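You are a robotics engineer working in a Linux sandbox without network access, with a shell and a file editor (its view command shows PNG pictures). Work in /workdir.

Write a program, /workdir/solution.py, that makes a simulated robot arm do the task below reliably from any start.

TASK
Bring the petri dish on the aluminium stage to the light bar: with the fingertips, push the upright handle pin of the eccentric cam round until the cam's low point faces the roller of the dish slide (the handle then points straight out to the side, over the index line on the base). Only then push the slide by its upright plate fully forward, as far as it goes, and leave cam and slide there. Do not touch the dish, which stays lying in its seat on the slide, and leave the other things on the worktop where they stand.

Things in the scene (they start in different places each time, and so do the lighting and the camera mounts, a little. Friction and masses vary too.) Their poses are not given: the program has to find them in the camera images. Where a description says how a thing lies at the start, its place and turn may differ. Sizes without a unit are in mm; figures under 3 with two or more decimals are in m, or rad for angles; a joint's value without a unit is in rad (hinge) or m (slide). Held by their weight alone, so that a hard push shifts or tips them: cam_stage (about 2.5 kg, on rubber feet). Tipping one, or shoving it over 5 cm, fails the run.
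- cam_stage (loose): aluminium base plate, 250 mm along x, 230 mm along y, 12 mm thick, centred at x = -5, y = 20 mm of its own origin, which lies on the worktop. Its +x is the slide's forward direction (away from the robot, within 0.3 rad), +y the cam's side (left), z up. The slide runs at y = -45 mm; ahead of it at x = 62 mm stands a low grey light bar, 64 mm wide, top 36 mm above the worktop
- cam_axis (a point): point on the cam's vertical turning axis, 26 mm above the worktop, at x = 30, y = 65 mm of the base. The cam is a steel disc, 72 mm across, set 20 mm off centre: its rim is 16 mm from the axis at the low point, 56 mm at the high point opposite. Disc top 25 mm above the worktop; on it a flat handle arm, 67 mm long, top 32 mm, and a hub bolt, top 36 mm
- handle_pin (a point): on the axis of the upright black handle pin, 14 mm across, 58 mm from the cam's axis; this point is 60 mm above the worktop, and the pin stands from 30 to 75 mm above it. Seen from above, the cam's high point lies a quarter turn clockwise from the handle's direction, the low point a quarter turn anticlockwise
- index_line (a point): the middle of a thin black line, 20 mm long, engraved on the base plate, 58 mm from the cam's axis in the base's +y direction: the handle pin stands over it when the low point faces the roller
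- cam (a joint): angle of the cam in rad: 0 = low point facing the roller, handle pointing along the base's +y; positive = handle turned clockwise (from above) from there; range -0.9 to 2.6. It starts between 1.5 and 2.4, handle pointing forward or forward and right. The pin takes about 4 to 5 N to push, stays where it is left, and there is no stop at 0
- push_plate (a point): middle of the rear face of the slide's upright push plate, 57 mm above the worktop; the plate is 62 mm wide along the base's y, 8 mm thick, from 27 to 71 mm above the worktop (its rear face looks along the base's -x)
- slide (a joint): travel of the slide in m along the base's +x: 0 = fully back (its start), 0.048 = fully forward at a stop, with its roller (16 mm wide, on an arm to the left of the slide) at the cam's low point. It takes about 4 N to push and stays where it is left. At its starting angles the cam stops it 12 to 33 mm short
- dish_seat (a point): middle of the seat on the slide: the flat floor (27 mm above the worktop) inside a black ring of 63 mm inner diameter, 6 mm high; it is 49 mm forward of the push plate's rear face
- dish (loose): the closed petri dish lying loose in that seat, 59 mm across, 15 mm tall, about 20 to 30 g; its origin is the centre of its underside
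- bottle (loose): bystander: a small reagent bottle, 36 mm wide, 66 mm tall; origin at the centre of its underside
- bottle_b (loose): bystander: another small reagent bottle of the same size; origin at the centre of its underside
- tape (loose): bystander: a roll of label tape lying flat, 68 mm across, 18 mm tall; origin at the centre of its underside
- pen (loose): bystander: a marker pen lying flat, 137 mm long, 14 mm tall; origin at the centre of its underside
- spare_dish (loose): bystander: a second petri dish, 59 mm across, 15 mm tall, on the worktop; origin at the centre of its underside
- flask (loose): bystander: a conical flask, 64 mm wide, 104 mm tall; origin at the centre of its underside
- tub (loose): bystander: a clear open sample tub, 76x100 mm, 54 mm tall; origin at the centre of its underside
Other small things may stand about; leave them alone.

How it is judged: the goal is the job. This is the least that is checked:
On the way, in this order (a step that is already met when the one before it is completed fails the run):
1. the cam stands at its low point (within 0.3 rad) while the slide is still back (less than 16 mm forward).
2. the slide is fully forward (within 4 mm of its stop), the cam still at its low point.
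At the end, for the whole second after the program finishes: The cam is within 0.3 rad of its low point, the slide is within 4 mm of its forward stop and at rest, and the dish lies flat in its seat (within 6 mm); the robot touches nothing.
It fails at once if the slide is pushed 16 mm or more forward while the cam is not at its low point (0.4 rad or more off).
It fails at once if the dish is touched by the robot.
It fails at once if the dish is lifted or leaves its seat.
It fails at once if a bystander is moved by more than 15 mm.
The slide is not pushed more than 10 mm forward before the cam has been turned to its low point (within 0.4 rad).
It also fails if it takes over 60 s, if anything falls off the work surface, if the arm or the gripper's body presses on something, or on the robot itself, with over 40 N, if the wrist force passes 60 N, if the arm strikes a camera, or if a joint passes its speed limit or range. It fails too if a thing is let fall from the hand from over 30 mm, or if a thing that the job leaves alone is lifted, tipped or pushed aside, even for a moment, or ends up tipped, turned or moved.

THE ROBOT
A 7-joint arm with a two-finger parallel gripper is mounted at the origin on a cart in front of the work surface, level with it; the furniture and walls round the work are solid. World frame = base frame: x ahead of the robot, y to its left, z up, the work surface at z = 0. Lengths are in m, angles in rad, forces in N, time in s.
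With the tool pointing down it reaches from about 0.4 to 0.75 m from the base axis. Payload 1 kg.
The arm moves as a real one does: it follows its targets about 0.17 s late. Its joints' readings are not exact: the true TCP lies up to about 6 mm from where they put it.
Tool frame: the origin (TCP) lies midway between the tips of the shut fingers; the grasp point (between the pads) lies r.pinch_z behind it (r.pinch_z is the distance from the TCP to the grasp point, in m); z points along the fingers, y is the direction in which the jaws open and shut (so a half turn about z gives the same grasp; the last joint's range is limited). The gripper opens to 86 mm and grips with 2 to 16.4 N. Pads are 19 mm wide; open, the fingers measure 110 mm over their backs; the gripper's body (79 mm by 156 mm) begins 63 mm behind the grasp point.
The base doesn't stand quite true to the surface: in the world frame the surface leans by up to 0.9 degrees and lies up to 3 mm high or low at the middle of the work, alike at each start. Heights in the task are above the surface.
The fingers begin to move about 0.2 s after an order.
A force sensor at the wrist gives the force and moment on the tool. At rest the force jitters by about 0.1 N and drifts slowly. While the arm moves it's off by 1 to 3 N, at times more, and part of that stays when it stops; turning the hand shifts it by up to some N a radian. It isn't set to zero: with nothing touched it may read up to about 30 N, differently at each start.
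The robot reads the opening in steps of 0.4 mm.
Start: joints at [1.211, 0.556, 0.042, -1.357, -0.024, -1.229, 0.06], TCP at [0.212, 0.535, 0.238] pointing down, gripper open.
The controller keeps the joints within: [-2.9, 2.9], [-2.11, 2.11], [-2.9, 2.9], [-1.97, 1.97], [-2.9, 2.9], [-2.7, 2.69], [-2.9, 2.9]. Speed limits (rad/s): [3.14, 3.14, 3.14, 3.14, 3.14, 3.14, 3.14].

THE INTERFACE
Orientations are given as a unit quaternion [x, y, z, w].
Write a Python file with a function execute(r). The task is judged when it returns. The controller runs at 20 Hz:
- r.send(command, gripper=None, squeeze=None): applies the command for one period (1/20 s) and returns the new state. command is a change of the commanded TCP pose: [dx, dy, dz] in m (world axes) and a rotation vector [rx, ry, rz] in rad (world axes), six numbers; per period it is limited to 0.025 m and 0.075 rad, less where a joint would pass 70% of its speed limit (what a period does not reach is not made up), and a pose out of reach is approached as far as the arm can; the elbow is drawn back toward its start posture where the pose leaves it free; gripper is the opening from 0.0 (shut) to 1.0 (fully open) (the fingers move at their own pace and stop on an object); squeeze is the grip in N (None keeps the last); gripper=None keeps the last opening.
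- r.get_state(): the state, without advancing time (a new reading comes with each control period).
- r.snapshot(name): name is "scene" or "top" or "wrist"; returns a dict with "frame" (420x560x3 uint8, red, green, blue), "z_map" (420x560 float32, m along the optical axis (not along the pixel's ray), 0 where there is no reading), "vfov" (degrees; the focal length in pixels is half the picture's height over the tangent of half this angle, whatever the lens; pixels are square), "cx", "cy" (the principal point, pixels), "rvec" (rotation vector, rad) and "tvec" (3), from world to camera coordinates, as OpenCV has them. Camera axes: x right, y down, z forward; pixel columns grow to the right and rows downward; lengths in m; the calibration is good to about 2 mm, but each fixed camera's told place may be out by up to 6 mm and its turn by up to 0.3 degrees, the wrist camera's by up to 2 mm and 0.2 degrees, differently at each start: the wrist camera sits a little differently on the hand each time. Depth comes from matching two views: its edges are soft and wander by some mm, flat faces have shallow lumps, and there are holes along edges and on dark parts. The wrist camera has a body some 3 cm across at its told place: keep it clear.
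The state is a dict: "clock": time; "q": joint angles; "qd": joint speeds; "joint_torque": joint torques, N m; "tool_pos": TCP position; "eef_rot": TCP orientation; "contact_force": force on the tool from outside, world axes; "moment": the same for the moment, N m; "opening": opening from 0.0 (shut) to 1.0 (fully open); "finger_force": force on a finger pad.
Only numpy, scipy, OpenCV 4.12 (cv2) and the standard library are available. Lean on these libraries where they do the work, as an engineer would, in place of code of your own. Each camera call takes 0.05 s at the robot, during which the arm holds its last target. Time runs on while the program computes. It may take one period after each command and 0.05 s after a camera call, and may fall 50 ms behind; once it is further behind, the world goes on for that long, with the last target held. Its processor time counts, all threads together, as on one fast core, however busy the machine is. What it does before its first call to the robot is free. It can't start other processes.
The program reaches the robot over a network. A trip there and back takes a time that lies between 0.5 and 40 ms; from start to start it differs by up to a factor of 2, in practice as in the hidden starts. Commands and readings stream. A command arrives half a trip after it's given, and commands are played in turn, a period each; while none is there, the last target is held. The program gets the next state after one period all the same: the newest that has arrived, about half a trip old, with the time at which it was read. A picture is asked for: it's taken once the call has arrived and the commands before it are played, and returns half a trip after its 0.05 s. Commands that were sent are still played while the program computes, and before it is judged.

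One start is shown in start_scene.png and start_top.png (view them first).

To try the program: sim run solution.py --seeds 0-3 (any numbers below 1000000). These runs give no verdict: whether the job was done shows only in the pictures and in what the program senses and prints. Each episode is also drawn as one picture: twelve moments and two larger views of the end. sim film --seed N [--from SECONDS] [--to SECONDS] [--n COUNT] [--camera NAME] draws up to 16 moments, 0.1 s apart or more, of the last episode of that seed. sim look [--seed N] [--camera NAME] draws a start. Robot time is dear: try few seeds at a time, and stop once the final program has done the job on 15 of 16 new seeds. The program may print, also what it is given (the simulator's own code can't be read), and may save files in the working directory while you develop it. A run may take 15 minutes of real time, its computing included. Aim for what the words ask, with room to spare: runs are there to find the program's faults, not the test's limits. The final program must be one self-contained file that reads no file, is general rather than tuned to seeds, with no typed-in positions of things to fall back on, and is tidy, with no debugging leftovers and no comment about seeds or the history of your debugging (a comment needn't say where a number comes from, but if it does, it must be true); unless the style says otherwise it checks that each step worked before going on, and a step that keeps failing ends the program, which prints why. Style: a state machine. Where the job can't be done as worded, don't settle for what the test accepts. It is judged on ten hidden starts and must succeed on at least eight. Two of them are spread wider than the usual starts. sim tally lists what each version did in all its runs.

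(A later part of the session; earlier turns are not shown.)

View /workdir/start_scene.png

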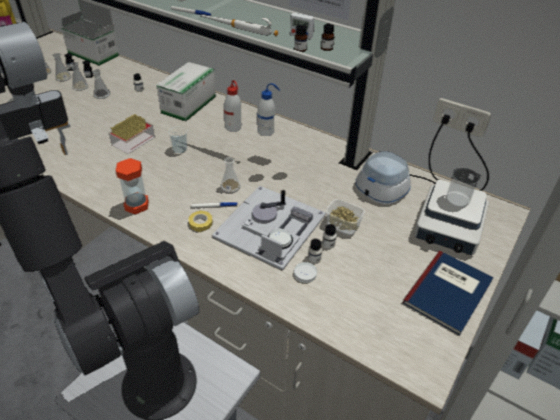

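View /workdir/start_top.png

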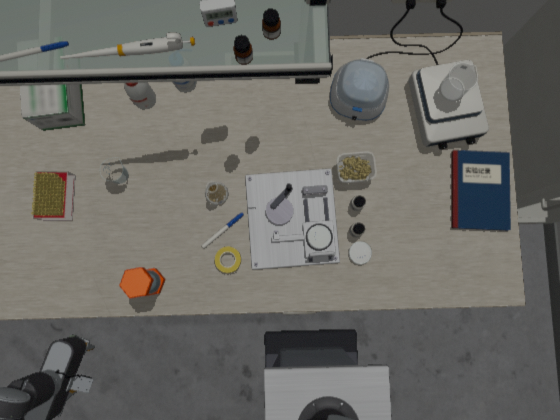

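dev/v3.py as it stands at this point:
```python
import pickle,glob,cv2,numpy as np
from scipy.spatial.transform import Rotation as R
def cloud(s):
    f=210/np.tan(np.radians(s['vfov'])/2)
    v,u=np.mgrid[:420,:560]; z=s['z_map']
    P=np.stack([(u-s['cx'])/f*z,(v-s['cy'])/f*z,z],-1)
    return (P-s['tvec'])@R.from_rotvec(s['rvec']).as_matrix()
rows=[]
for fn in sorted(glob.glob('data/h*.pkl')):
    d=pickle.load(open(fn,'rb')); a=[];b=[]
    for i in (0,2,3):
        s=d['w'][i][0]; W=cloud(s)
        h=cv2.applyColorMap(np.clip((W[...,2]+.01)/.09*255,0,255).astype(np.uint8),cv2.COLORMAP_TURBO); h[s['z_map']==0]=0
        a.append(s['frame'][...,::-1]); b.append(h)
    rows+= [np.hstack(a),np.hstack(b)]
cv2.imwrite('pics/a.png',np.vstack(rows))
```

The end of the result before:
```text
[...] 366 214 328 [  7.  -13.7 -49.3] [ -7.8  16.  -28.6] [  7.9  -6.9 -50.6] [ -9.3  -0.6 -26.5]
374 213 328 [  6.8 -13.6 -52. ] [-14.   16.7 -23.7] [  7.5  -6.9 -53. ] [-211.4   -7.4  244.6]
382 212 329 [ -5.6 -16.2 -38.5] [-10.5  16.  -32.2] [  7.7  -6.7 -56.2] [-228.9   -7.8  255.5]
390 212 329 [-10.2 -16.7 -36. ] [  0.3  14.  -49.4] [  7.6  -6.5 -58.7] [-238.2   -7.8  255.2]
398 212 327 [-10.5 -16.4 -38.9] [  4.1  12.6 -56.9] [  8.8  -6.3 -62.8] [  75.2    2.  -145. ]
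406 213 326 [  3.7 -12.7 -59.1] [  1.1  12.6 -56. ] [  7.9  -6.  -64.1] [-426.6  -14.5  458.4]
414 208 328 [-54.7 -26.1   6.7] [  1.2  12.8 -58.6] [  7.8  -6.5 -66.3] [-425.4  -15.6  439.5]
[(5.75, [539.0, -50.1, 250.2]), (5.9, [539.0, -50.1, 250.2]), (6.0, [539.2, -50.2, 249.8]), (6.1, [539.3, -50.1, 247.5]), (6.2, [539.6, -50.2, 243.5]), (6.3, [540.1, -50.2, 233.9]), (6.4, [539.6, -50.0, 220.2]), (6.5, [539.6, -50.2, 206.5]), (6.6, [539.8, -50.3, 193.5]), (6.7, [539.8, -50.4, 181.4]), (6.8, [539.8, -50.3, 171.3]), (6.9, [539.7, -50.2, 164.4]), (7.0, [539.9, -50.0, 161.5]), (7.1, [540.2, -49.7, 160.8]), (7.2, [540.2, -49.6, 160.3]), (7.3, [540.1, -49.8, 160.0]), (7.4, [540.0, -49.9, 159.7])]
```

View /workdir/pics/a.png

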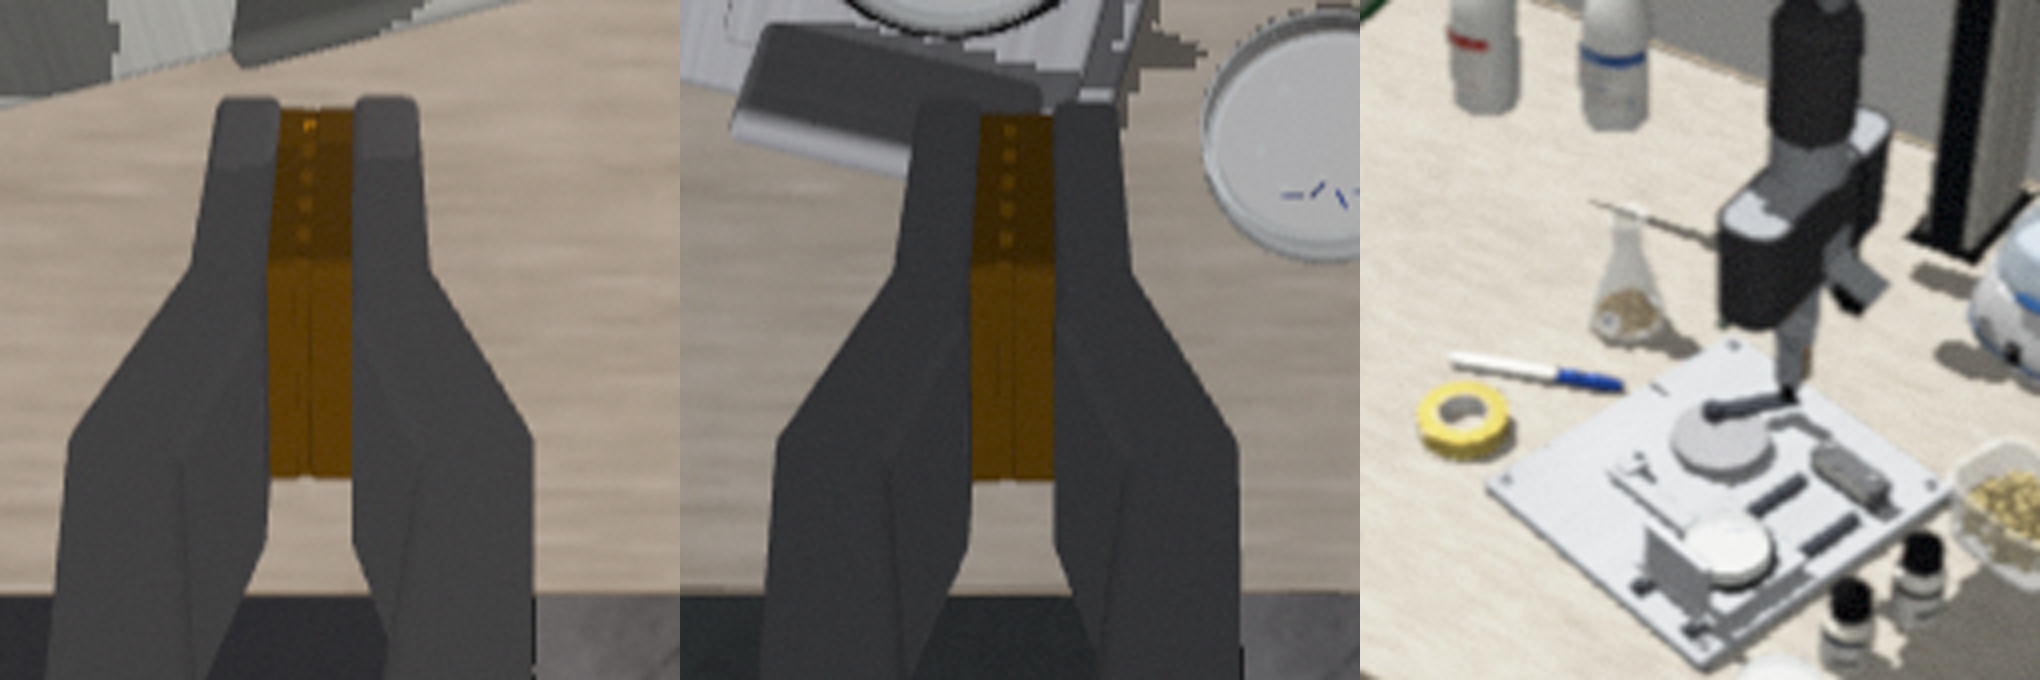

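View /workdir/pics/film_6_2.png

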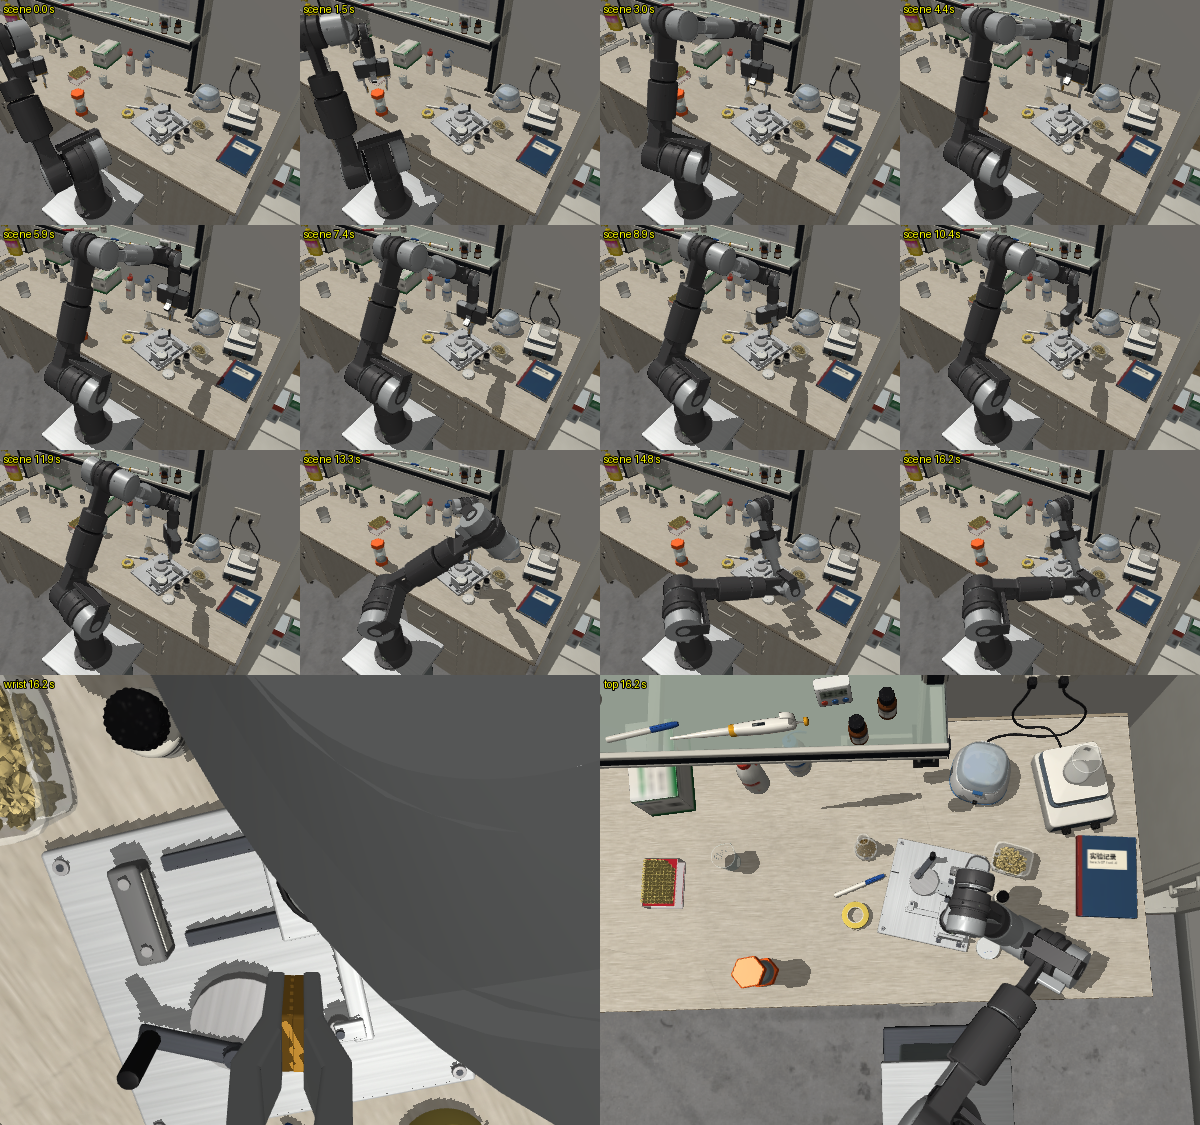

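```bash
cd /workdir; cat > dev/v5.py <<'E'
import pickle,glob,cv2,numpy as np
from scipy.spatial.transform import Rotation as R
from scipy.optimize import least_squares
from scipy.interpolate import griddata
def cloud(s):
    f=210/np.tan(np.radians(s['vfov'])/2)
    v,u=np.mgrid[:420,:560]; z=s['z_map']
    P=np.stack([(u-s['cx'])/f*z,(v-s['cy'])/f*z,z],-1)
    return (P-s['tvec'])@R.from_rotvec(s['rvec']).as_matrix()
ims=[]
for fn,y0 in zip(sorted(glob.glob('data/h*.pkl')),(.28,-.2)):
    d=pickle.load(open(fn,'rb')); s=d['w'][1][0]
    m=s['z_map']>.25; P=cloud(s)[m]*1000; C=s['frame'][m]
    k=abs(P[:,2])<7
    for t in (4,3,2):
        c=np.linalg.lstsq(np.c_[P[k,:2],np.ones(k.sum())],P[k,2],rcond=None)[0]; h=P[:,2]-np.c_[P[:,:2],np.ones(len(P))]@c; k=abs(h)<t
    print(c)
    def loc(p,Q): 
        a=Q[:,:2]-p[:2]; return a@np.array([[np.cos(p[2]),-np.sin(p[2])],[np.sin(p[2]),np.cos(p[2])]])
    def res(p,w):
        L=loc(p,P[::7]); dd=np.maximum(abs(L[:,0]+5)-125,abs(L[:,1]-20)-115)
        return np.clip(h[::7],0,12)-6*(1-np.tanh(dd/w))
    p=np.array([540,0,y0])
    for w in (20,8,2): p=least_squares(res,p,args=(w,),loss='cauchy',f_scale=3,x_scale=[1,1,.01]).x
    print(p)
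    L=loc(p,P); gx,gy=np.mgrid[140:-150:-1/3,150:-110:-1/3]
    H=griddata(L,h,(gx,gy),'nearest')
    im=cv2.applyColorMap(np.clip(H/75*255,0,255).astype(np.uint8),cv2.COLORMAP_TURBO)
    for x in range(-140,141,20): cv2.line(im,(0,(140-x)*3),(780,(140-x)*3),(255,255,255));cv2.putText(im,str(x),(0,(140-x)*3),0,.45,(255,255,255))
    for y in range(-100,141,20): cv2.line(im,((150-y)*3,0),((150-y)*3,900),(255,255,255));cv2.putText(im,str(y),((150-y)*3,12),0,.45,(255,255,255))
    ims.append(im)
    for nm,x,y in[('plate',0,10),('rail',10,-23),('bar',62,-45),('slide',-35,-14),('dish',-66,-45),('arm',-60,20),('roller',-45,65),('disc',15,50),('ring',-33,-45)]: print(nm,H[(140-x)*3,(150-y)*3].round(1),end=' ')
cv2.imwrite('pics/a.png',np.hstack(ims))
E
python3 dev/v5.py
```

View /workdir/pics/a.png

```text
[ 0.01093418  0.00769713 -4.97770021]
[5.71128459e+02 1.45341586e+01 2.64564318e-01]
plate 12.7 rail 18.2 bar 36.0 slide 26.0 dish 42.3 arm 23.6 roller 29.3 disc 26.2 ring 42.5 [ 1.18304095e-02  4.90859344e-03 -8.22555126e+00]
[ 5.64590110e+02 -5.15706562e+00 -2.55992158e-01]
plate 11.1 rail 18.5 bar 36.2 slide 28.2 dish 42.1 arm 24.7 roller 28.2 disc 26.9 ring 40.3
```

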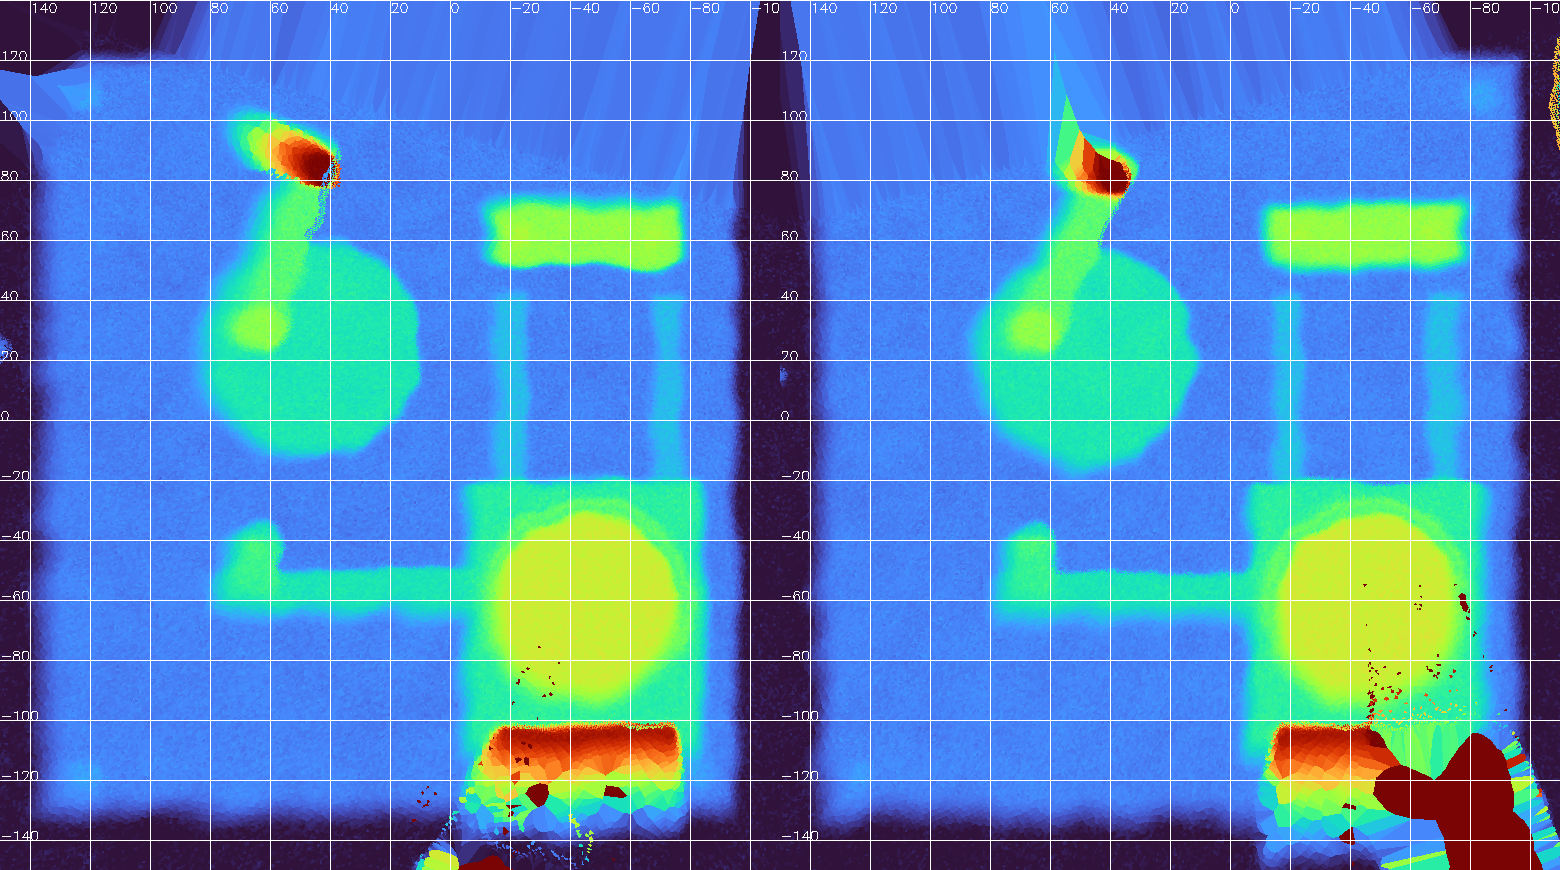

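```bash
cd /workdir; cat > dev/kin.py <<'E'
import pickle,glob,numpy as np,itertools
from scipy.spatial.transform import Rotation as R
d=pickle.load(open(sorted(glob.glob('data/h*.pkl'))[0],'rb'))['log']
Q=np.array([l['q'] for l in d]);P=np.array([l['tool_pos'] for l in d]);O=R.from_quat([l['eef_rot'] for l in d])
best=[]
for sg in itertools.product((1,-1),repeat=6):
    sg=(1,)+sg; Rs=[R.identity(len(Q))]
    for i,a in enumerate('zyzyzyz'): Rs.append(Rs[-1]*R.from_euler(a,(sg[i]*Q[:,i])[:,None]))
    e=(Rs[-1].inv()*O); best.append(((e*e[0].inv()).magnitude().max(),sg,Rs))
e,sg,Rs=min(best,key=lambda b:b[0]);print(e,sg)
idx=[(0,2),(2,2),(2,0),(4,2),(4,0),(6,2),(6,0),(2,1),(4,1)]
A=np.stack([Rs[i].as_matrix()[:,:,k].ravel() for i,k in idx],1)
c,*_=np.linalg.lstsq(A,P.ravel(),rcond=None);print(c.round(4),abs(A@c-P.ravel()).max())
for j4 in(1.97,1.9):
    d=np.hypot(c[1]+c[3]*np.cos(j4)-c[4]*np.sin(j4),c[2]-c[3]*np.sin(j4)-c[4]*np.cos(j4)) 
    d=np.hypot(c[1]+c[3]*np.cos(j4)-c[4]*np.sin(j4),c[2]+c[3]*np.sin(j4)+c[4]*np.cos(j4)) 
    for z in(.05,.1): print(j4,z,np.sqrt(d*d-(z+c[5]-c[0])**2))
E
python3 dev/kin.py
```

```text
7.319484530656139e-16 (1, 1, 1, -1, 1, -1, 1)
[-0.2387  0.4704 -0.0236  0.3765 -0.02   -0.1804  0.0177  0.0818 -0.1053] 0.01780806196512358
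1.97 0.05 0.4637637579198981
1.97 0.1 0.4491526423029009
1.9 0.05 0.48818324497645527
1.9 0.1 0.47432494516252627
```

```bash
cd /workdir; cat >> dev/kin.py <<'E'
idx=[(i,k) for i in range(8) for k in range(3) if not (i>0 and k==(2 if i%2 else 1))]
A=np.stack([Rs[i].as_matrix()[:,:,k].ravel() for i,k in idx],1)
c,*_=np.linalg.lstsq(A,P.ravel(),rcond=1e-9);print({a:b for a,b in zip(idx,c.round(4)) if abs(b)>1e-4},abs(A@c-P.ravel()).max())
def fk(q):
    r=[R.identity()]
    for i,a in enumerate('zyzyzyz'): r.append(r[-1]*R.from_euler(a,sg[i]*q[i]))
    return sum(cc*r[i].as_matrix()[:,k] for cc,(i,k) in zip(c,idx))
for j4 in(1.97,1.9,1.8):
  for j2 in np.arange(.4,.9,.08): print(j4,round(j2,2),fk([0,j2,0,-j4,0,-(np.pi-j2-j4),0]).round(3))
E
python3 dev/kin.py
```

```text
7.319484530656139e-16 (1, 1, 1, -1, 1, -1, 1)
[-0.2387  0.4704 -0.0236  0.3765 -0.02   -0.1804  0.0177  0.0818 -0.1053] 0.01780806196512358
1.97 0.05 0.4637637579198981
1.97 0.1 0.4491526423029009
1.9 0.05 0.48818324497645527
1.9 0.1 0.47432494516252627
{(0, 2): np.float64(0.2822), (1, 1): np.float64(0.0943), (2, 2): np.float64(0.4531), (3, 1): np.float64(-0.0725), (4, 2): np.float64(0.3519), (5, 1): np.float64(-0.0459), (6, 2): np.float64(0.3092)} 7.494005416219807e-16
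1.97 0.4 [ 0.422 -0.024  0.138]
1.97 0.48 [ 0.434 -0.024  0.104]
1.97 0.56 [ 0.443 -0.024  0.069]
1.97 0.64 [ 0.449 -0.024  0.033]
1.97 0.72 [ 0.452 -0.024 -0.003]
1.97 0.8 [ 0.453 -0.024 -0.039]
1.97 0.88 [ 0.45  -0.024 -0.075]
1.9 0.4 [ 0.439 -0.024  0.156]
1.9 0.48 [ 0.452 -0.024  0.12 ]
1.9 0.56 [ 0.462 -0.024  0.084]
1.9 0.64 [ 0.47  -0.024  0.046]
1.9 0.72 [ 0.474 -0.024  0.009]
1.9 0.8 [ 0.475 -0.024 -0.029]
1.9 0.88 [ 0.474 -0.024 -0.067]
1.8 0.4 [ 0.461 -0.024  0.183]
1.8 0.48 [ 0.476 -0.024  0.146]
1.8 0.56 [ 0.489 -0.024  0.107]
1.8 0.64 [ 0.498 -0.024  0.068]
1.8 0.72 [ 0.504 -0.024  0.028]
1.8 0.8 [ 0.506 -0.024 -0.013]
1.8 0.88 [ 0.506 -0.024 -0.053]
```

```bash
cd /workdir; cat > solution.py <<'E'
"""Turn the eccentric cam to its low point, then push the dish slide up to the light bar.

A state machine:

    LOCATE -> INSPECT -+-> TURN_CAM ---> INSPECT
                       +-> PUSH_SLIDE -> INSPECT
                       +-> DONE

The top camera finds the stage roughly. INSPECT fits a solid model of the stage to the wrist
camera's depth picture, which gives the stage's pose, the cam's angle and the slide's travel,
and so checks every step before the next one starts. Both pushes are made with shut fingers.
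"""
from dataclasses import dataclass
from enum import Enum, auto

import cv2
import numpy as np
from scipy.optimize import least_squares
from scipy.spatial.transform import Rotation

# The stage, in its own frame (m).
BASE_CENTRE = np.array([-0.005, 0.020])
BASE_HALF = np.array([0.125, 0.115])
CAM_AXIS = np.array([0.030, 0.065])
CAM_RANGE = (-0.9, 2.6)
PIN_ORBIT = 0.058
PIN_RADIUS = 0.007
SLIDE_Y = -0.045
SLIDE_TRAVEL = 0.048
PLATE_REAR_X = -0.111           # with the slide fully back
PLATE_TOP = 0.071

# The robot.
PERIOD = 0.05
TIP_HALF_X = 0.0095             # half size of the shut fingertips along the tool's x ...
TIP_HALF_Y = 0.008              # ... and along its y
WRIST_TO_TCP = 0.31
WRIST_MIN_REACH = 0.48          # nearer the base axis than this, the elbow nears its limit
MAX_LEAN = 0.45

# Heights of the TCP, clearances (m) and speeds (m/s, rad/s).
LOOK_Z = 0.24
HOVER_Z = 0.11
PUSH_Z = 0.053                  # over the cam's arm and bolt, under the tops of pin and plate
APPROACH_GAP = 0.010
TRAVEL_SPEED = 0.22
TURN_SPEED = 0.9
DESCENT_SPEED = 0.05
PUSH_SPEED = 0.03
CREEP_SPEED = 0.006
CREEP_ZONE = 0.008              # the slide is pushed slowly this far either side of its stop

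# Changes of the wrist force (N).
BUMP_FORCE = 8.0
JAM_FORCE = 13.0
STOP_FORCE = 4.0                # rise over the sliding force that marks the slide's stop

# What counts as done, and when to give up.
CAM_TOLERANCE = 0.10
SLIDE_TOLERANCE = 0.003
MAX_MISFIT = 0.2
MAX_TRIES = 3
LAST_START = 47.0               # s; a push begun later would not end in time


class StepFailed(Exception):
    """The job cannot go on; the message says why."""


# ---------------------------------------------------------------- model of the stage

def unit(angle):
    return np.array([np.cos(angle), np.sin(angle)])


def turned(points, angle):
    """2-D points (last axis) turned anticlockwise."""
    c, s = np.cos(angle), np.sin(angle)
    return points @ np.array([[c, s], [-s, c]])


def box(centre, half, angle=0.0):
    """Signed distance function of a rectangle."""
    c, s = np.cos(angle), np.sin(angle)

    def distance(x, y):
        x, y = x - centre[0], y - centre[1]
        return np.maximum(abs(c * x + s * y) - half[0], abs(c * y - s * x) - half[1])
    return distance


def disc(centre, radius):
    """Signed distance function of a circle."""
    return lambda x, y: np.sqrt((x - centre[0]) ** 2 + (y - centre[1]) ** 2) - radius


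def stage_layers(cam, slide):
    """The stage as (height, outline) layers, lowest first; tall parts have several."""
    heading = np.pi / 2 - cam
    pin = disc(CAM_AXIS + PIN_ORBIT * unit(heading), PIN_RADIUS)
    plate = box((PLATE_REAR_X + 0.004 + slide, SLIDE_Y), (0.004, 0.031))
    seat = (PLATE_REAR_X + 0.049 + slide, SLIDE_Y)
    layers = [
        (0.012, box(BASE_CENTRE, BASE_HALF)),
        (0.018, box((-0.039, SLIDE_Y - 0.026), (0.081, 0.005))),                # rails
        (0.018, box((-0.039, SLIDE_Y + 0.026), (0.081, 0.005))),
        (0.036, box((0.062, SLIDE_Y), (0.010, 0.032))),                         # light bar
        (0.025, disc(CAM_AXIS + 0.020 * unit(-cam), 0.036)),                    # cam
        (0.032, box(CAM_AXIS + 0.029 * unit(heading), (0.036, 0.007), heading)),
        (0.036, disc(CAM_AXIS, 0.008)),
        (0.024, box((-0.057 + slide, 0.033), (0.007, 0.040))),                  # roller arm
        (0.028, disc((-0.042 + slide, CAM_AXIS[1]), 0.008)),
        (0.027, box((-0.065 + slide, SLIDE_Y), (0.045, 0.039))),                # carriage
        (0.033, disc(seat, 0.034)),
        (0.042, disc(seat, 0.0295)),                                            # dish
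    ]
    layers += [(height, pin) for height in (0.045, 0.060, 0.075)]
    layers += [(height, plate) for height in (0.041, 0.056, PLATE_TOP)]
    return sorted(layers, key=lambda layer: layer[0])


def render_heights(foot, slope, cam, slide, blur):
    """Height at which the rays foot + height * slope (stage frame) meet the stage."""
    seen = np.zeros(len(foot))
    for height, outline in stage_layers(cam, slide):
        distance = outline(foot[:, 0] + height * slope[:, 0], foot[:, 1] + height * slope[:, 1])
        seen += (height - seen) * np.clip(0.5 - distance / (2 * blur), 0.0, 1.0)
    return seen


@dataclass
class Stage:
    """The stage as last seen: its frame in the world, and its two joints."""
    origin: np.ndarray
    rotation: Rotation
    cam: float
    slide: float

    @property
    def yaw(self):
        return self.rotation.as_euler("ZYX")[0]

    def to_world(self, xy, z):
        return self.origin + self.rotation.apply([*xy, z])

    def to_local(self, points):
        return self.rotation.inv().apply(points - self.origin)

    def tool_pose(self, xy, z, yaw=0.0, lean=0.0):
        return np.r_[self.to_world(xy, z), self.yaw + yaw, lean]


# ---------------------------------------------------------------- perception

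def point_cloud(shot, step):
    """World points of every step-th pixel that has a depth, and the camera's place."""
    depth = shot["z_map"]
    focal = depth.shape[0] / 2 / np.tan(np.radians(shot["vfov"]) / 2)
    v, u = np.mgrid[:depth.shape[0]:step, :depth.shape[1]:step]
    z = depth[::step, ::step]
    points = np.stack([(u - shot["cx"]) * z / focal, (v - shot["cy"]) * z / focal, z], -1)[z > 0]
    to_world = Rotation.from_rotvec(shot["rvec"]).inv()
    return to_world.apply(points - shot["tvec"]), to_world.apply(-np.asarray(shot["tvec"]))


def fit_worktop(points, bands):
    """Origin and rotation of a frame lying on the worktop, by ever narrower plane fits."""
    points = points[abs(points[:, 2]) < 0.04]
    if len(points) < 500:
        raise StepFailed("the worktop is not in view")
    terms = np.c_[points[:, :2], np.ones(len(points))]
    plane = np.array([0.0, 0.0, np.median(points[:, 2])])
    for band in bands:
        near = abs(points[:, 2] - terms @ plane) < band
        plane = np.linalg.lstsq(terms[near], points[near, 2], rcond=None)[0]
    return np.array([0.0, 0.0, plane[2]]), Rotation.from_rotvec([plane[1], -plane[0], 0.0])


def locate_stage(shot):
    """Rough pose of the stage: match its height map against a fixed camera's, turn by turn."""
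    cell, half, tallest = 0.004, 36, 0.045
    low, high = np.array([0.25, -0.55]), np.array([0.95, 0.55])     # the arm's reach
    points, _ = point_cloud(shot, 1)
    points = points[np.all((points[:, :2] > low) & (points[:, :2] < high), axis=1)]
    origin, level = fit_worktop(points[::5], (0.012, 0.008, 0.005, 0.005))
    points = level.inv().apply(points - origin)
    points = points[abs(points[:, 2]) < 0.15]

    grid = dict(bins=np.round((high - low) / cell).astype(int), range=np.c_[low, high])
    count = np.histogram2d(*points[:, :2].T, **grid)[0]
    total = np.histogram2d(*points[:, :2].T, weights=points[:, 2].clip(-0.01, tallest), **grid)[0]
    heights = cv2.GaussianBlur(total, (5, 5), 0) / (cv2.GaussianBlur(count, (5, 5), 0) + 1e-6)

    offsets = cell * np.mgrid[-half:half + 1, -half:half + 1].reshape(2, -1).T
    cam = 1.95                                                      # mid starting range
    matches = []
    for yaw in np.arange(-0.6, 0.61, 0.04):
        foot = turned(offsets, -yaw) + BASE_CENTRE
        template = render_heights(foot, np.zeros_like(foot), cam, 0.0, 0.006).clip(0, tallest)
        mask = box(BASE_CENTRE, BASE_HALF)(*foot.T) < 0.012
        template, mask = (a.reshape(2 * half + 1, -1).astype(np.float32) for a in (template, mask))
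        error = cv2.matchTemplate(heights.astype(np.float32), template, cv2.TM_SQDIFF, mask=mask)
        least, _, (column, row), _ = cv2.minMaxLoc(error)
        centre = low + cell * (np.array([row, column]) + half + 0.5)
        matches.append((np.sqrt(least / mask.sum()), yaw, centre - turned(BASE_CENTRE, yaw)))
    error, yaw, xy = min(matches, key=lambda match: match[0])
    if error > 0.009:
        return None
    return Stage(origin + level.apply([*xy, 0.0]), level * Rotation.from_euler("z", yaw), cam, 0.0)


def measure_stage(shot, guess):
    """Fit the model to a wrist picture. Returns the stage and the share of pixels it misfits."""
    points, eye = point_cloud(shot, 4)
    outside = box(BASE_CENTRE, BASE_HALF)(*guess.to_local(points)[:, :2].T)
    origin, level = fit_worktop(points[outside > 0.015], (0.008, 0.005, 0.003, 0.002, 0.002))

    points, eye, start = (level.inv().apply(p - origin) for p in (points, eye, guess.origin))
    points = points[(outside < 0.025) & (points[:, 2] < 0.09)]      # drops the fingers
    if len(points) < 2000:
        return guess, 1.0
    height = points[:, 2]
    slope = (eye - points)[:, :2] / (eye[2] - height)[:, None]
    foot = points[:, :2] - height[:, None] * slope

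    def residuals(values, blur):
        x, y, yaw, cam, slide = values
        model = render_heights(turned(foot - (x, y), -yaw), turned(slope, -yaw), cam, slide, blur)
        return (model - height) / 0.004

    def refine(values, blur):
        return least_squares(residuals, values, args=(blur,), loss="cauchy", max_nfev=10,
                             x_scale=[0.001, 0.001, 0.01, 0.02, 0.001], ftol=1e-4).x

    def scan(values, index, candidates):
        trials = np.tile(values, (len(candidates), 1))
        trials[:, index] = candidates
        return min(trials, key=lambda trial: np.log1p(residuals(trial, 0.004) ** 2).sum())

    values = refine(np.r_[start[:2], guess.yaw, guess.cam, guess.slide], 0.006)
    values = scan(values, 3, np.arange(*CAM_RANGE, 0.12))
    values = scan(values, 4, np.linspace(0.0, SLIDE_TRAVEL, 9))
    values = refine(values, 0.003)
    x, y, yaw, cam, slide = values
    misfit = np.mean(abs(residuals(values, 0.003)) > 1.5)
    return Stage(origin + level.apply([x, y, 0.0]), level * Rotation.from_euler("z", yaw),
                 cam, slide), misfit


# ---------------------------------------------------------------- motion

def tool_rotation(pose):
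    """Poses are [x, y, z, yaw, lean]: fingers down, the hand leaning towards the tool's x."""
    return Rotation.from_euler("ZYX", [pose[3], pose[4], np.pi])


def eased(duration):
    """Progress from 0 to 1, one value a period, with a soft start and end."""
    t = np.linspace(0.0, 1.0, max(int(np.ceil(duration / PERIOD)), 4) + 1)[1:]
    return t * t * (3 - 2 * t)


class Arm:
    """Streams tool poses, with the fingers shut, and watches the wrist force."""

    def __init__(self, robot):
        self.robot = robot
        self.state = robot.get_state()
        yaw = Rotation.from_quat(self.state["eef_rot"]).as_euler("ZYX")[0]
        self.pose = np.r_[self.state["tool_pos"], yaw, 0.0]
        self.bias = np.array(self.state["contact_force"])

    @property
    def force(self):
        """Force on the tool since the arm last settled in free air."""
        return self.state["contact_force"] - self.bias

    def step(self, pose):
        turn = tool_rotation(pose) * tool_rotation(self.pose).inv()
        self.state = self.robot.send(np.r_[pose[:3] - self.pose[:3], turn.as_rotvec()], gripper=0.0)
        self.pose = np.array(pose)

    def hold(self, duration):
        forces = []
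        for _ in range(round(duration / PERIOD)):
            self.step(self.pose)
            forces.append(self.state["contact_force"])
        return np.mean(forces[-3:], axis=0)

    def follow(self, poses, max_force=np.inf):
        """Stream the poses; False if the force cut the path short."""
        for pose in poses:
            self.step(pose)
            if np.linalg.norm(self.force) > max_force:
                return False
        return True

    def move(self, goal, speed=TRAVEL_SPEED, max_force=np.inf):
        start, change = self.pose, goal - self.pose
        duration = max(np.linalg.norm(change[:3]) / speed, np.linalg.norm(change[3:]) / TURN_SPEED)
        return self.follow((start + s * change for s in eased(duration)), max_force)

    def settle(self):
        """In free air: come to rest, take out the error left over, and zero the force."""
        self.hold(0.4)
        offset = self.pose[:3] - self.state["tool_pos"]
        turn = tool_rotation(self.pose) * Rotation.from_quat(self.state["eef_rot"]).inv()
        if np.linalg.norm(offset) > 0.015 or turn.magnitude() > 0.1:
            raise StepFailed(f"the arm cannot reach {np.round(self.pose[:3], 3)}")
        self.robot.send(np.r_[offset, turn.as_rotvec()])
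        self.bias = self.hold(0.3)

    def rise(self, z):
        self.move(np.r_[self.pose[:2], max(z, self.pose[2]), self.pose[3:]], 2 * DESCENT_SPEED)


# ---------------------------------------------------------------- the job

class State(Enum):
    LOCATE = auto()
    INSPECT = auto()
    TURN_CAM = auto()
    PUSH_SLIDE = auto()
    DONE = auto()


class Job:
    """One method for each state; each returns the state that follows."""

    def __init__(self, robot):
        self.robot = robot
        self.arm = Arm(robot)
        self.stage = None
        self.stop_felt = False
        self.tries = {State.TURN_CAM: 0, State.PUSH_SLIDE: 0}

    def run(self):
        handlers = {State.LOCATE: self.locate, State.INSPECT: self.inspect,
                    State.TURN_CAM: self.turn_cam, State.PUSH_SLIDE: self.push_slide}
        state = State.LOCATE
        try:
            while state is not State.DONE:
                state = handlers[state]()
            self.report("done: cam at its low point, slide at its stop")
        except StepFailed as reason:
            self.report(f"gave up in {state.name}: {reason}")
            self.arm.rise(HOVER_Z)

    def report(self, text):
        print(f"[{self.arm.state['clock']:5.1f} s] {text}")

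    def locate(self):
        for camera in ("top", "top", "scene"):
            self.stage = locate_stage(self.robot.snapshot(camera))
            if self.stage is not None:
                return State.INSPECT
        raise StepFailed("the fixed cameras do not show the stage")

    def inspect(self):
        """Look at the stage from above and choose the step that is still to be done."""
        for view in ((0.010, 0.010), (0.025, 0.030), (-0.005, -0.010)):
            pose = self.stage.tool_pose(view, 0.0)
            pose[2] = LOOK_Z
            self.arm.move(pose)
            self.arm.settle()
            stage, misfit = measure_stage(self.robot.snapshot("wrist"), self.stage)
            self.report(f"cam {stage.cam:.3f} rad, slide {1000 * stage.slide:.1f} mm, "
                        f"misfit {misfit:.2f}")
            if misfit < MAX_MISFIT:
                break
        else:
            raise StepFailed("the wrist pictures do not match the stage")
        self.stage = stage

        if abs(stage.cam) > CAM_TOLERANCE:
            return self.attempt(State.TURN_CAM, f"the cam is {stage.cam:.2f} rad off its low point")
        if not self.stop_felt or stage.slide < SLIDE_TRAVEL - SLIDE_TOLERANCE:
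            return self.attempt(State.PUSH_SLIDE, "the slide has not been brought to its stop")
        return State.DONE

    def attempt(self, state, problem):
        if self.tries[state] >= MAX_TRIES:
            raise StepFailed(f"{problem} after {MAX_TRIES} tries")
        if self.arm.state["clock"] > LAST_START:
            raise StepFailed(f"{problem} and time is running out")
        self.tries[state] += 1
        return state

    def lower_to(self, pose):
        """Come straight down on the pose; if something is in the way, go back up."""
        self.arm.move(pose + (0.0, 0.0, HOVER_Z - PUSH_Z, 0.0, 0.0))
        self.arm.settle()
        if not self.arm.move(pose, DESCENT_SPEED, BUMP_FORCE):
            self.report("met something on the way down")
            self.arm.rise(HOVER_Z)
            return False
        self.arm.bias = self.arm.hold(0.3)
        return True

    def turn_cam(self):
        """Push the pin round with the flat back of a finger, the hand turning with the cam."""
        stage, arm = self.stage, self.arm
        way = np.sign(stage.cam)

        def behind_pin(cam, gap=0.0):
            heading = np.pi / 2 - cam
            place = np.array([PIN_ORBIT, -way * (PIN_RADIUS + TIP_HALF_Y + gap)])
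            return stage.tool_pose(CAM_AXIS + turned(place, heading), PUSH_Z, heading)

        if not self.lower_to(behind_pin(stage.cam, APPROACH_GAP)):
            return State.INSPECT
        sweep = eased(max(abs(stage.cam) * PIN_ORBIT / PUSH_SPEED, 1.0))
        if (arm.move(behind_pin(stage.cam), PUSH_SPEED / 2, JAM_FORCE)
                and arm.follow((behind_pin(stage.cam * (1 - s)) for s in sweep), JAM_FORCE)):
            arm.hold(0.4)
        else:
            self.report("the cam resists too hard")
        stage.cam = np.pi / 2 - (arm.pose[3] - stage.yaw)
        arm.move(behind_pin(stage.cam, APPROACH_GAP), PUSH_SPEED)
        arm.rise(HOVER_Z)
        return State.INSPECT

    def push_slide(self):
        """Push the upright plate along the rails until the wrist feels the stop."""
        stage, arm = self.stage, self.arm
        # The plate can stand too near the robot for an upright hand: lean just enough.
        nearest = stage.to_world((PLATE_REAR_X - TIP_HALF_X - 2 * APPROACH_GAP, SLIDE_Y), PUSH_Z)
        shortfall = WRIST_MIN_REACH - np.linalg.norm(nearest[:2])
        lean = np.arcsin(np.clip(shortfall / WRIST_TO_TCP, 0.0, np.sin(MAX_LEAN)))
        standoff = TIP_HALF_X / np.cos(lean) + (PLATE_TOP - PUSH_Z) * np.tan(lean)

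        def behind_plate(slide):
            return stage.tool_pose((PLATE_REAR_X + slide - standoff, SLIDE_Y), PUSH_Z, 0.0, lean)

        travel = stage.slide - APPROACH_GAP
        if not self.lower_to(behind_plate(travel)):
            return State.INSPECT
        forward = stage.rotation.apply([1.0, 0.0, 0.0])
        sliding = []
        self.stop_felt = False
        while travel < SLIDE_TRAVEL + CREEP_ZONE:
            creeping = travel > SLIDE_TRAVEL - CREEP_ZONE
            travel += PERIOD * (CREEP_SPEED if creeping else 0.7 * PUSH_SPEED)
            arm.step(behind_plate(travel))
            push = -arm.force @ forward
            limit = np.median(sliding) + STOP_FORCE if creeping and sliding else JAM_FORCE
            if push > min(limit, JAM_FORCE):
                self.stop_felt = creeping
                break
            if not creeping and travel > stage.slide + APPROACH_GAP:
                sliding.append(push)
        self.report(f"push ended at {1000 * travel:.1f} mm with {push:.1f} N")
        stage.slide = min(travel, SLIDE_TRAVEL)
        arm.follow(behind_plate(travel - back) for back in np.linspace(0, APPROACH_GAP, 9)[1:])
        arm.rise(HOVER_Z)
        return State.INSPECT


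def execute(r):
    Job(r).run()
E
cat > dev/t1.py <<'E'
import sys,pickle,glob,time,numpy as np; sys.path.insert(0,'.')
src=open('solution.py').read().replace("    if error > 0.009","    print('  err',round(error,4),end=' ')\n    if error > 0.009")
exec(src)
for fn in sorted(glob.glob('data/[gh]*.pkl')):
    d=pickle.load(open(fn,'rb'))
    for c in('scene','top'):
        if c=='scene' and 'w' in d: continue
        t=time.process_time(); s=locate_stage(d[c]); print(c,s and (s.origin.round(4),round(s.yaw,3)),round(time.process_time()-t,2))
    for i in range(2 if 'w' in d else 0):
        t=time.process_time(); m,f=measure_stage(d['w'][i][0],s); print('   ',m.origin.round(4),np.round([m.yaw,m.cam,m.slide,f,time.process_time()-t],4))
E
python3 dev/t1.py
```

```text
  err 0.0049 scene (array([ 0.5425, -0.0766,  0.0013]), np.float64(-0.32)) 0.7
  err 0.0048 top (array([ 0.5465, -0.0806,  0.0077]), np.float64(-0.32)) 0.7
  err 0.0048 scene (array([ 0.5783,  0.0261, -0.0051]), np.float64(0.28)) 0.64
  err 0.0039 top (array([ 0.5703,  0.0262, -0.012 ]), np.float64(0.28)) 0.7
  err 0.0057 scene (array([ 0.5641,  0.0114, -0.0006]), np.float64(-0.24)) 0.69
  err 0.004 top (array([ 0.5721, -0.0006, -0.0048]), np.float64(-0.24)) 0.68
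  err 0.0052 scene (array([ 0.5306, -0.0595,  0.0012]), np.float64(0.08)) 0.65
  err 0.0045 top (array([ 5.298e-01, -7.180e-02, -2.000e-04]), np.float64(0.04)) 0.68
  err 0.0041 top (array([ 0.5703,  0.0262, -0.0121]), np.float64(0.28)) 0.71
    [0.5714 0.0136 0.0013] [0.2575 1.9344 0.0027 0.0504 0.258 ]
    [0.5716 0.0136 0.0013] [0.258  1.9308 0.003  0.0449 0.2377]
  err 0.0038 top (array([ 0.5721, -0.0006, -0.0045]), np.float64(-0.24)) 0.63
    [ 0.565  -0.0052 -0.0016] [-2.5590e-01  2.0382e+00  1.6000e-03  4.0000e-02  2.2720e-01]
    [ 0.5651 -0.0051 -0.0016] [-2.5560e-01  2.0315e+00  1.7000e-03  3.0400e-02  2.0390e-01]
```

```bash
cd /workdir; cat > dev/ov.py <<'E'
import sys,pickle,glob,time,numpy as np; sys.path.insert(0,'.')
from solution import *
def ortho(shot,st,h,k=3):
    gx,gy=np.mgrid[130:-140:-1/k,145:-105:-1/k]/1000
    W=st.origin+st.rotation.apply(np.c_[gx.ravel(),gy.ravel(),np.full(gx.size,h)])
    C=Rotation.from_rotvec(shot['rvec']).apply(W)+shot['tvec']; f=210/np.tan(np.radians(shot['vfov'])/2)
    u=(C[:,0]/C[:,2]*f+shot['cx']).reshape(gx.shape).astype('f4');v=(C[:,1]/C[:,2]*f+shot['cy']).reshape(gx.shape).astype('f4')
    return cv2.remap(shot['frame'][...,::-1].copy(),u,v,cv2.INTER_CUBIC)
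def overlay(shot,st,k=2):
    im=cv2.resize(shot['frame'][...,::-1],None,fx=k,fy=k,interpolation=cv2.INTER_CUBIC)
    f=210/np.tan(np.radians(shot['vfov'])/2); v,u=(np.mgrid[:420*k,:560*k]+.5)/k-.5
    Ri=Rotation.from_rotvec(shot['rvec']).inv(); eye=st.to_local(Ri.apply(-shot['tvec']))
    d=(st.rotation.inv()*Ri).apply(np.stack([(u-shot['cx'])/f,(v-shot['cy'])/f,u*0+1],-1).reshape(-1,3))
    for h,o in stage_layers(st.cam,st.slide):
        if h in(.045,.06,.041,.056):continue
        P=eye+d*((h-eye[2])/d[:,2:]); im[abs(o(P[:,0],P[:,1])).reshape(u.shape)<.0002]=(0,0,255)
    return im
if __name__=='__main__':
    ims=[]
    for fn in sorted(glob.glob('data/h*.pkl')):
        d=pickle.load(open(fn,'rb')); s=locate_stage(d['top']); w=d['w'][1][0]; m,f=measure_stage(w,s)
        ims.append(overlay(w,m)[:640,:800])
    cv2.imwrite('pics/a.png',np.hstack(ims))
E
python3 dev/ov.py
```

View /workdir/pics/a.png

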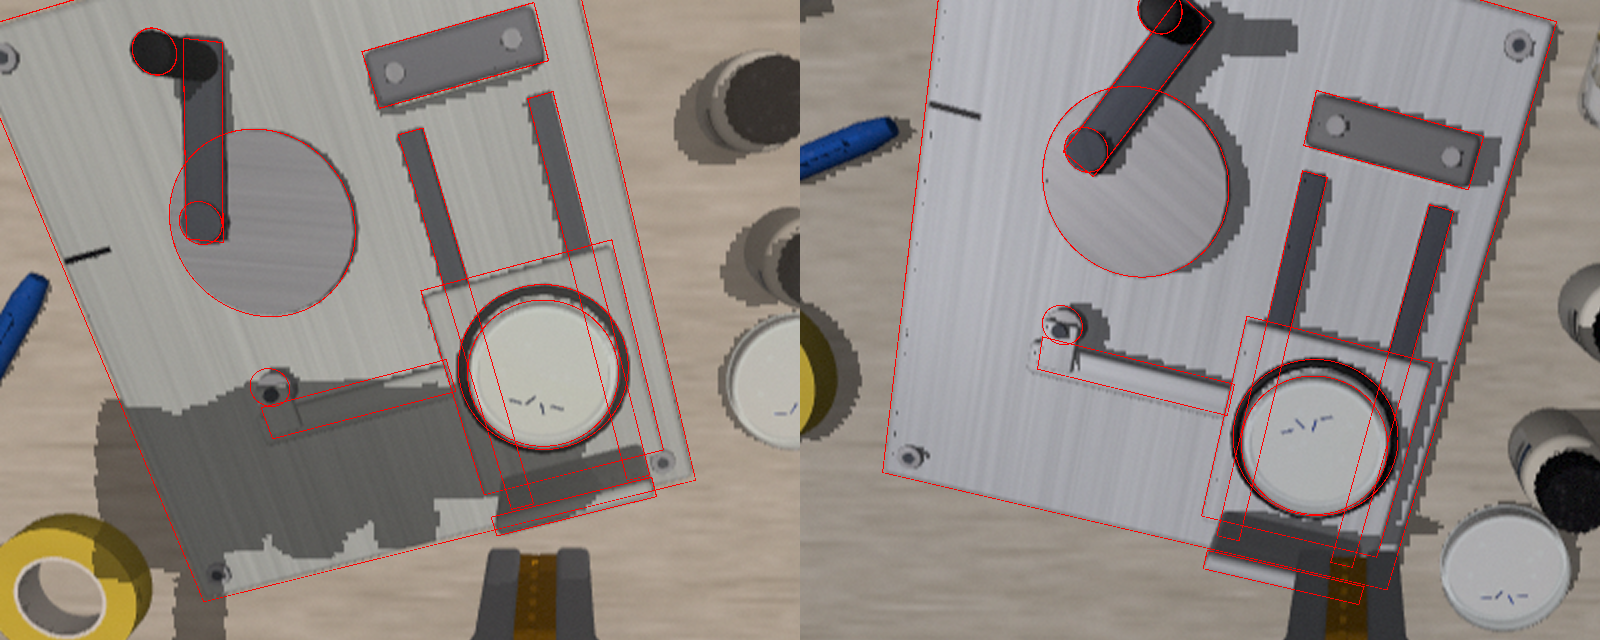

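```bash
cd /workdir; sed -i 's/^PLATE_REAR_X = -0.111 /PLATE_REAR_X = -0.109 /; s/box((-0.065 + slide, SLIDE_Y)/box((-0.064 + slide, SLIDE_Y)/' solution.py; python3 dev/t1.py | tail -6
cat > dev/tail.py <<'E'

import pickle, time
class Rec:
    def __init__(s,r): s.r=r; s.log=[]; s.shots=[]; s.pinch_z=r.pinch_z; s.job=None
    def get_state(s): return s.r.get_state()
    def send(s,c,**k):
        st=s.r.send(c,**k); j=s.job
        s.log.append((st,j.arm.pose.copy(),j.arm.bias.copy(),(j.stage.origin,j.stage.rotation.as_quat()),dict((k.name,v) for k,v in j.tries.items()))); return st
    def snapshot(s,n):
        x=s.r.snapshot(n); s.shots.append((n,x)); return x
def execute(r):
    rec=Rec(r); rec.job=Job(rec); rec.job.run()
    print('stage',rec.job.stage.origin.round(4),round(rec.job.stage.yaw,3))
    rec.shots.append(('end',None))
    pickle.dump((rec.log,rec.shots),open('/workdir/data/r%.2f.pkl'%time.time(),'wb'))
E
cat solution.py dev/tail.py > dev/dbg.py; sim run dev/dbg.py --seeds 0-1
```

```text
  err 0.0041 top (array([ 0.5703,  0.0262, -0.0121]), np.float64(0.28)) 0.63
    [0.5714 0.0136 0.0013] [2.5710e-01 1.9332e+00 1.5000e-03 4.2900e-02 1.8820e-01]
    [0.5715 0.0135 0.0013] [2.571e-01 1.929e+00 1.600e-03 3.790e-02 2.397e-01]
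  err 0.0038 top (array([ 0.5713, -0.0006, -0.0045]), np.float64(-0.28)) 0.62
    [ 0.565  -0.0053 -0.0016] [-2.5710e-01  2.0374e+00  3.0000e-04  4.2200e-02  2.0150e-01]
    [ 0.5651 -0.0052 -0.0016] [-2.5690e-01  2.0318e+00  5.0000e-04  3.3500e-02  2.2600e-01]
seed 0: ran (28.03 s, 0.23 s of it while the program computed)
  peaks (forces smoothed over 0.04 s; joint_speed as a share of its limit): {'wrist_N': 10.87, 'joint_speed': 0.33}
  printed:
    [  4.1 s] cam 2.311 rad, slide 1.4 mm, misfit 0.05
    [ 16.3 s] cam 0.011 rad, slide 1.8 mm, misfit 0.05
    [ 24.1 s] push ended at 53.6 mm with 8.2 N
    [ 26.6 s] cam 0.019 rad, slide 48.9 mm, misfit 0.05
    [ 26.6 s] done: cam at its low point, slide at its stop
    stage [ 5.45e-01 -8.12e-02 -1.00e-04] -0.299
seed 1: ran (26.6 s, 0.3 s of it while the program computed)
  peaks (forces smoothed over 0.04 s; joint_speed as a share of its limit): {'wrist_N': 10.66, 'joint_speed': 0.32}
  printed:
    [  3.7 s] cam 1.918 rad, slide 1.3 mm, misfit 0.04
    [ 15.0 s] cam 0.016 rad, slide 0.8 mm, misfit 0.04
    [ 22.6 s] push ended at 52.7 mm with 8.3 N
    [ 25.2 s] cam 0.026 rad, slide 48.9 mm, misfit 0.04
    [ 25.2 s] done: cam at its low point, slide at its stop
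    stage [0.5715 0.0147 0.001 ] 0.262
seed 0 drawn, picture: /workdir/pics/film_8_0.png
seed 1 drawn, picture: /workdir/pics/film_8_1.png
2 run
```

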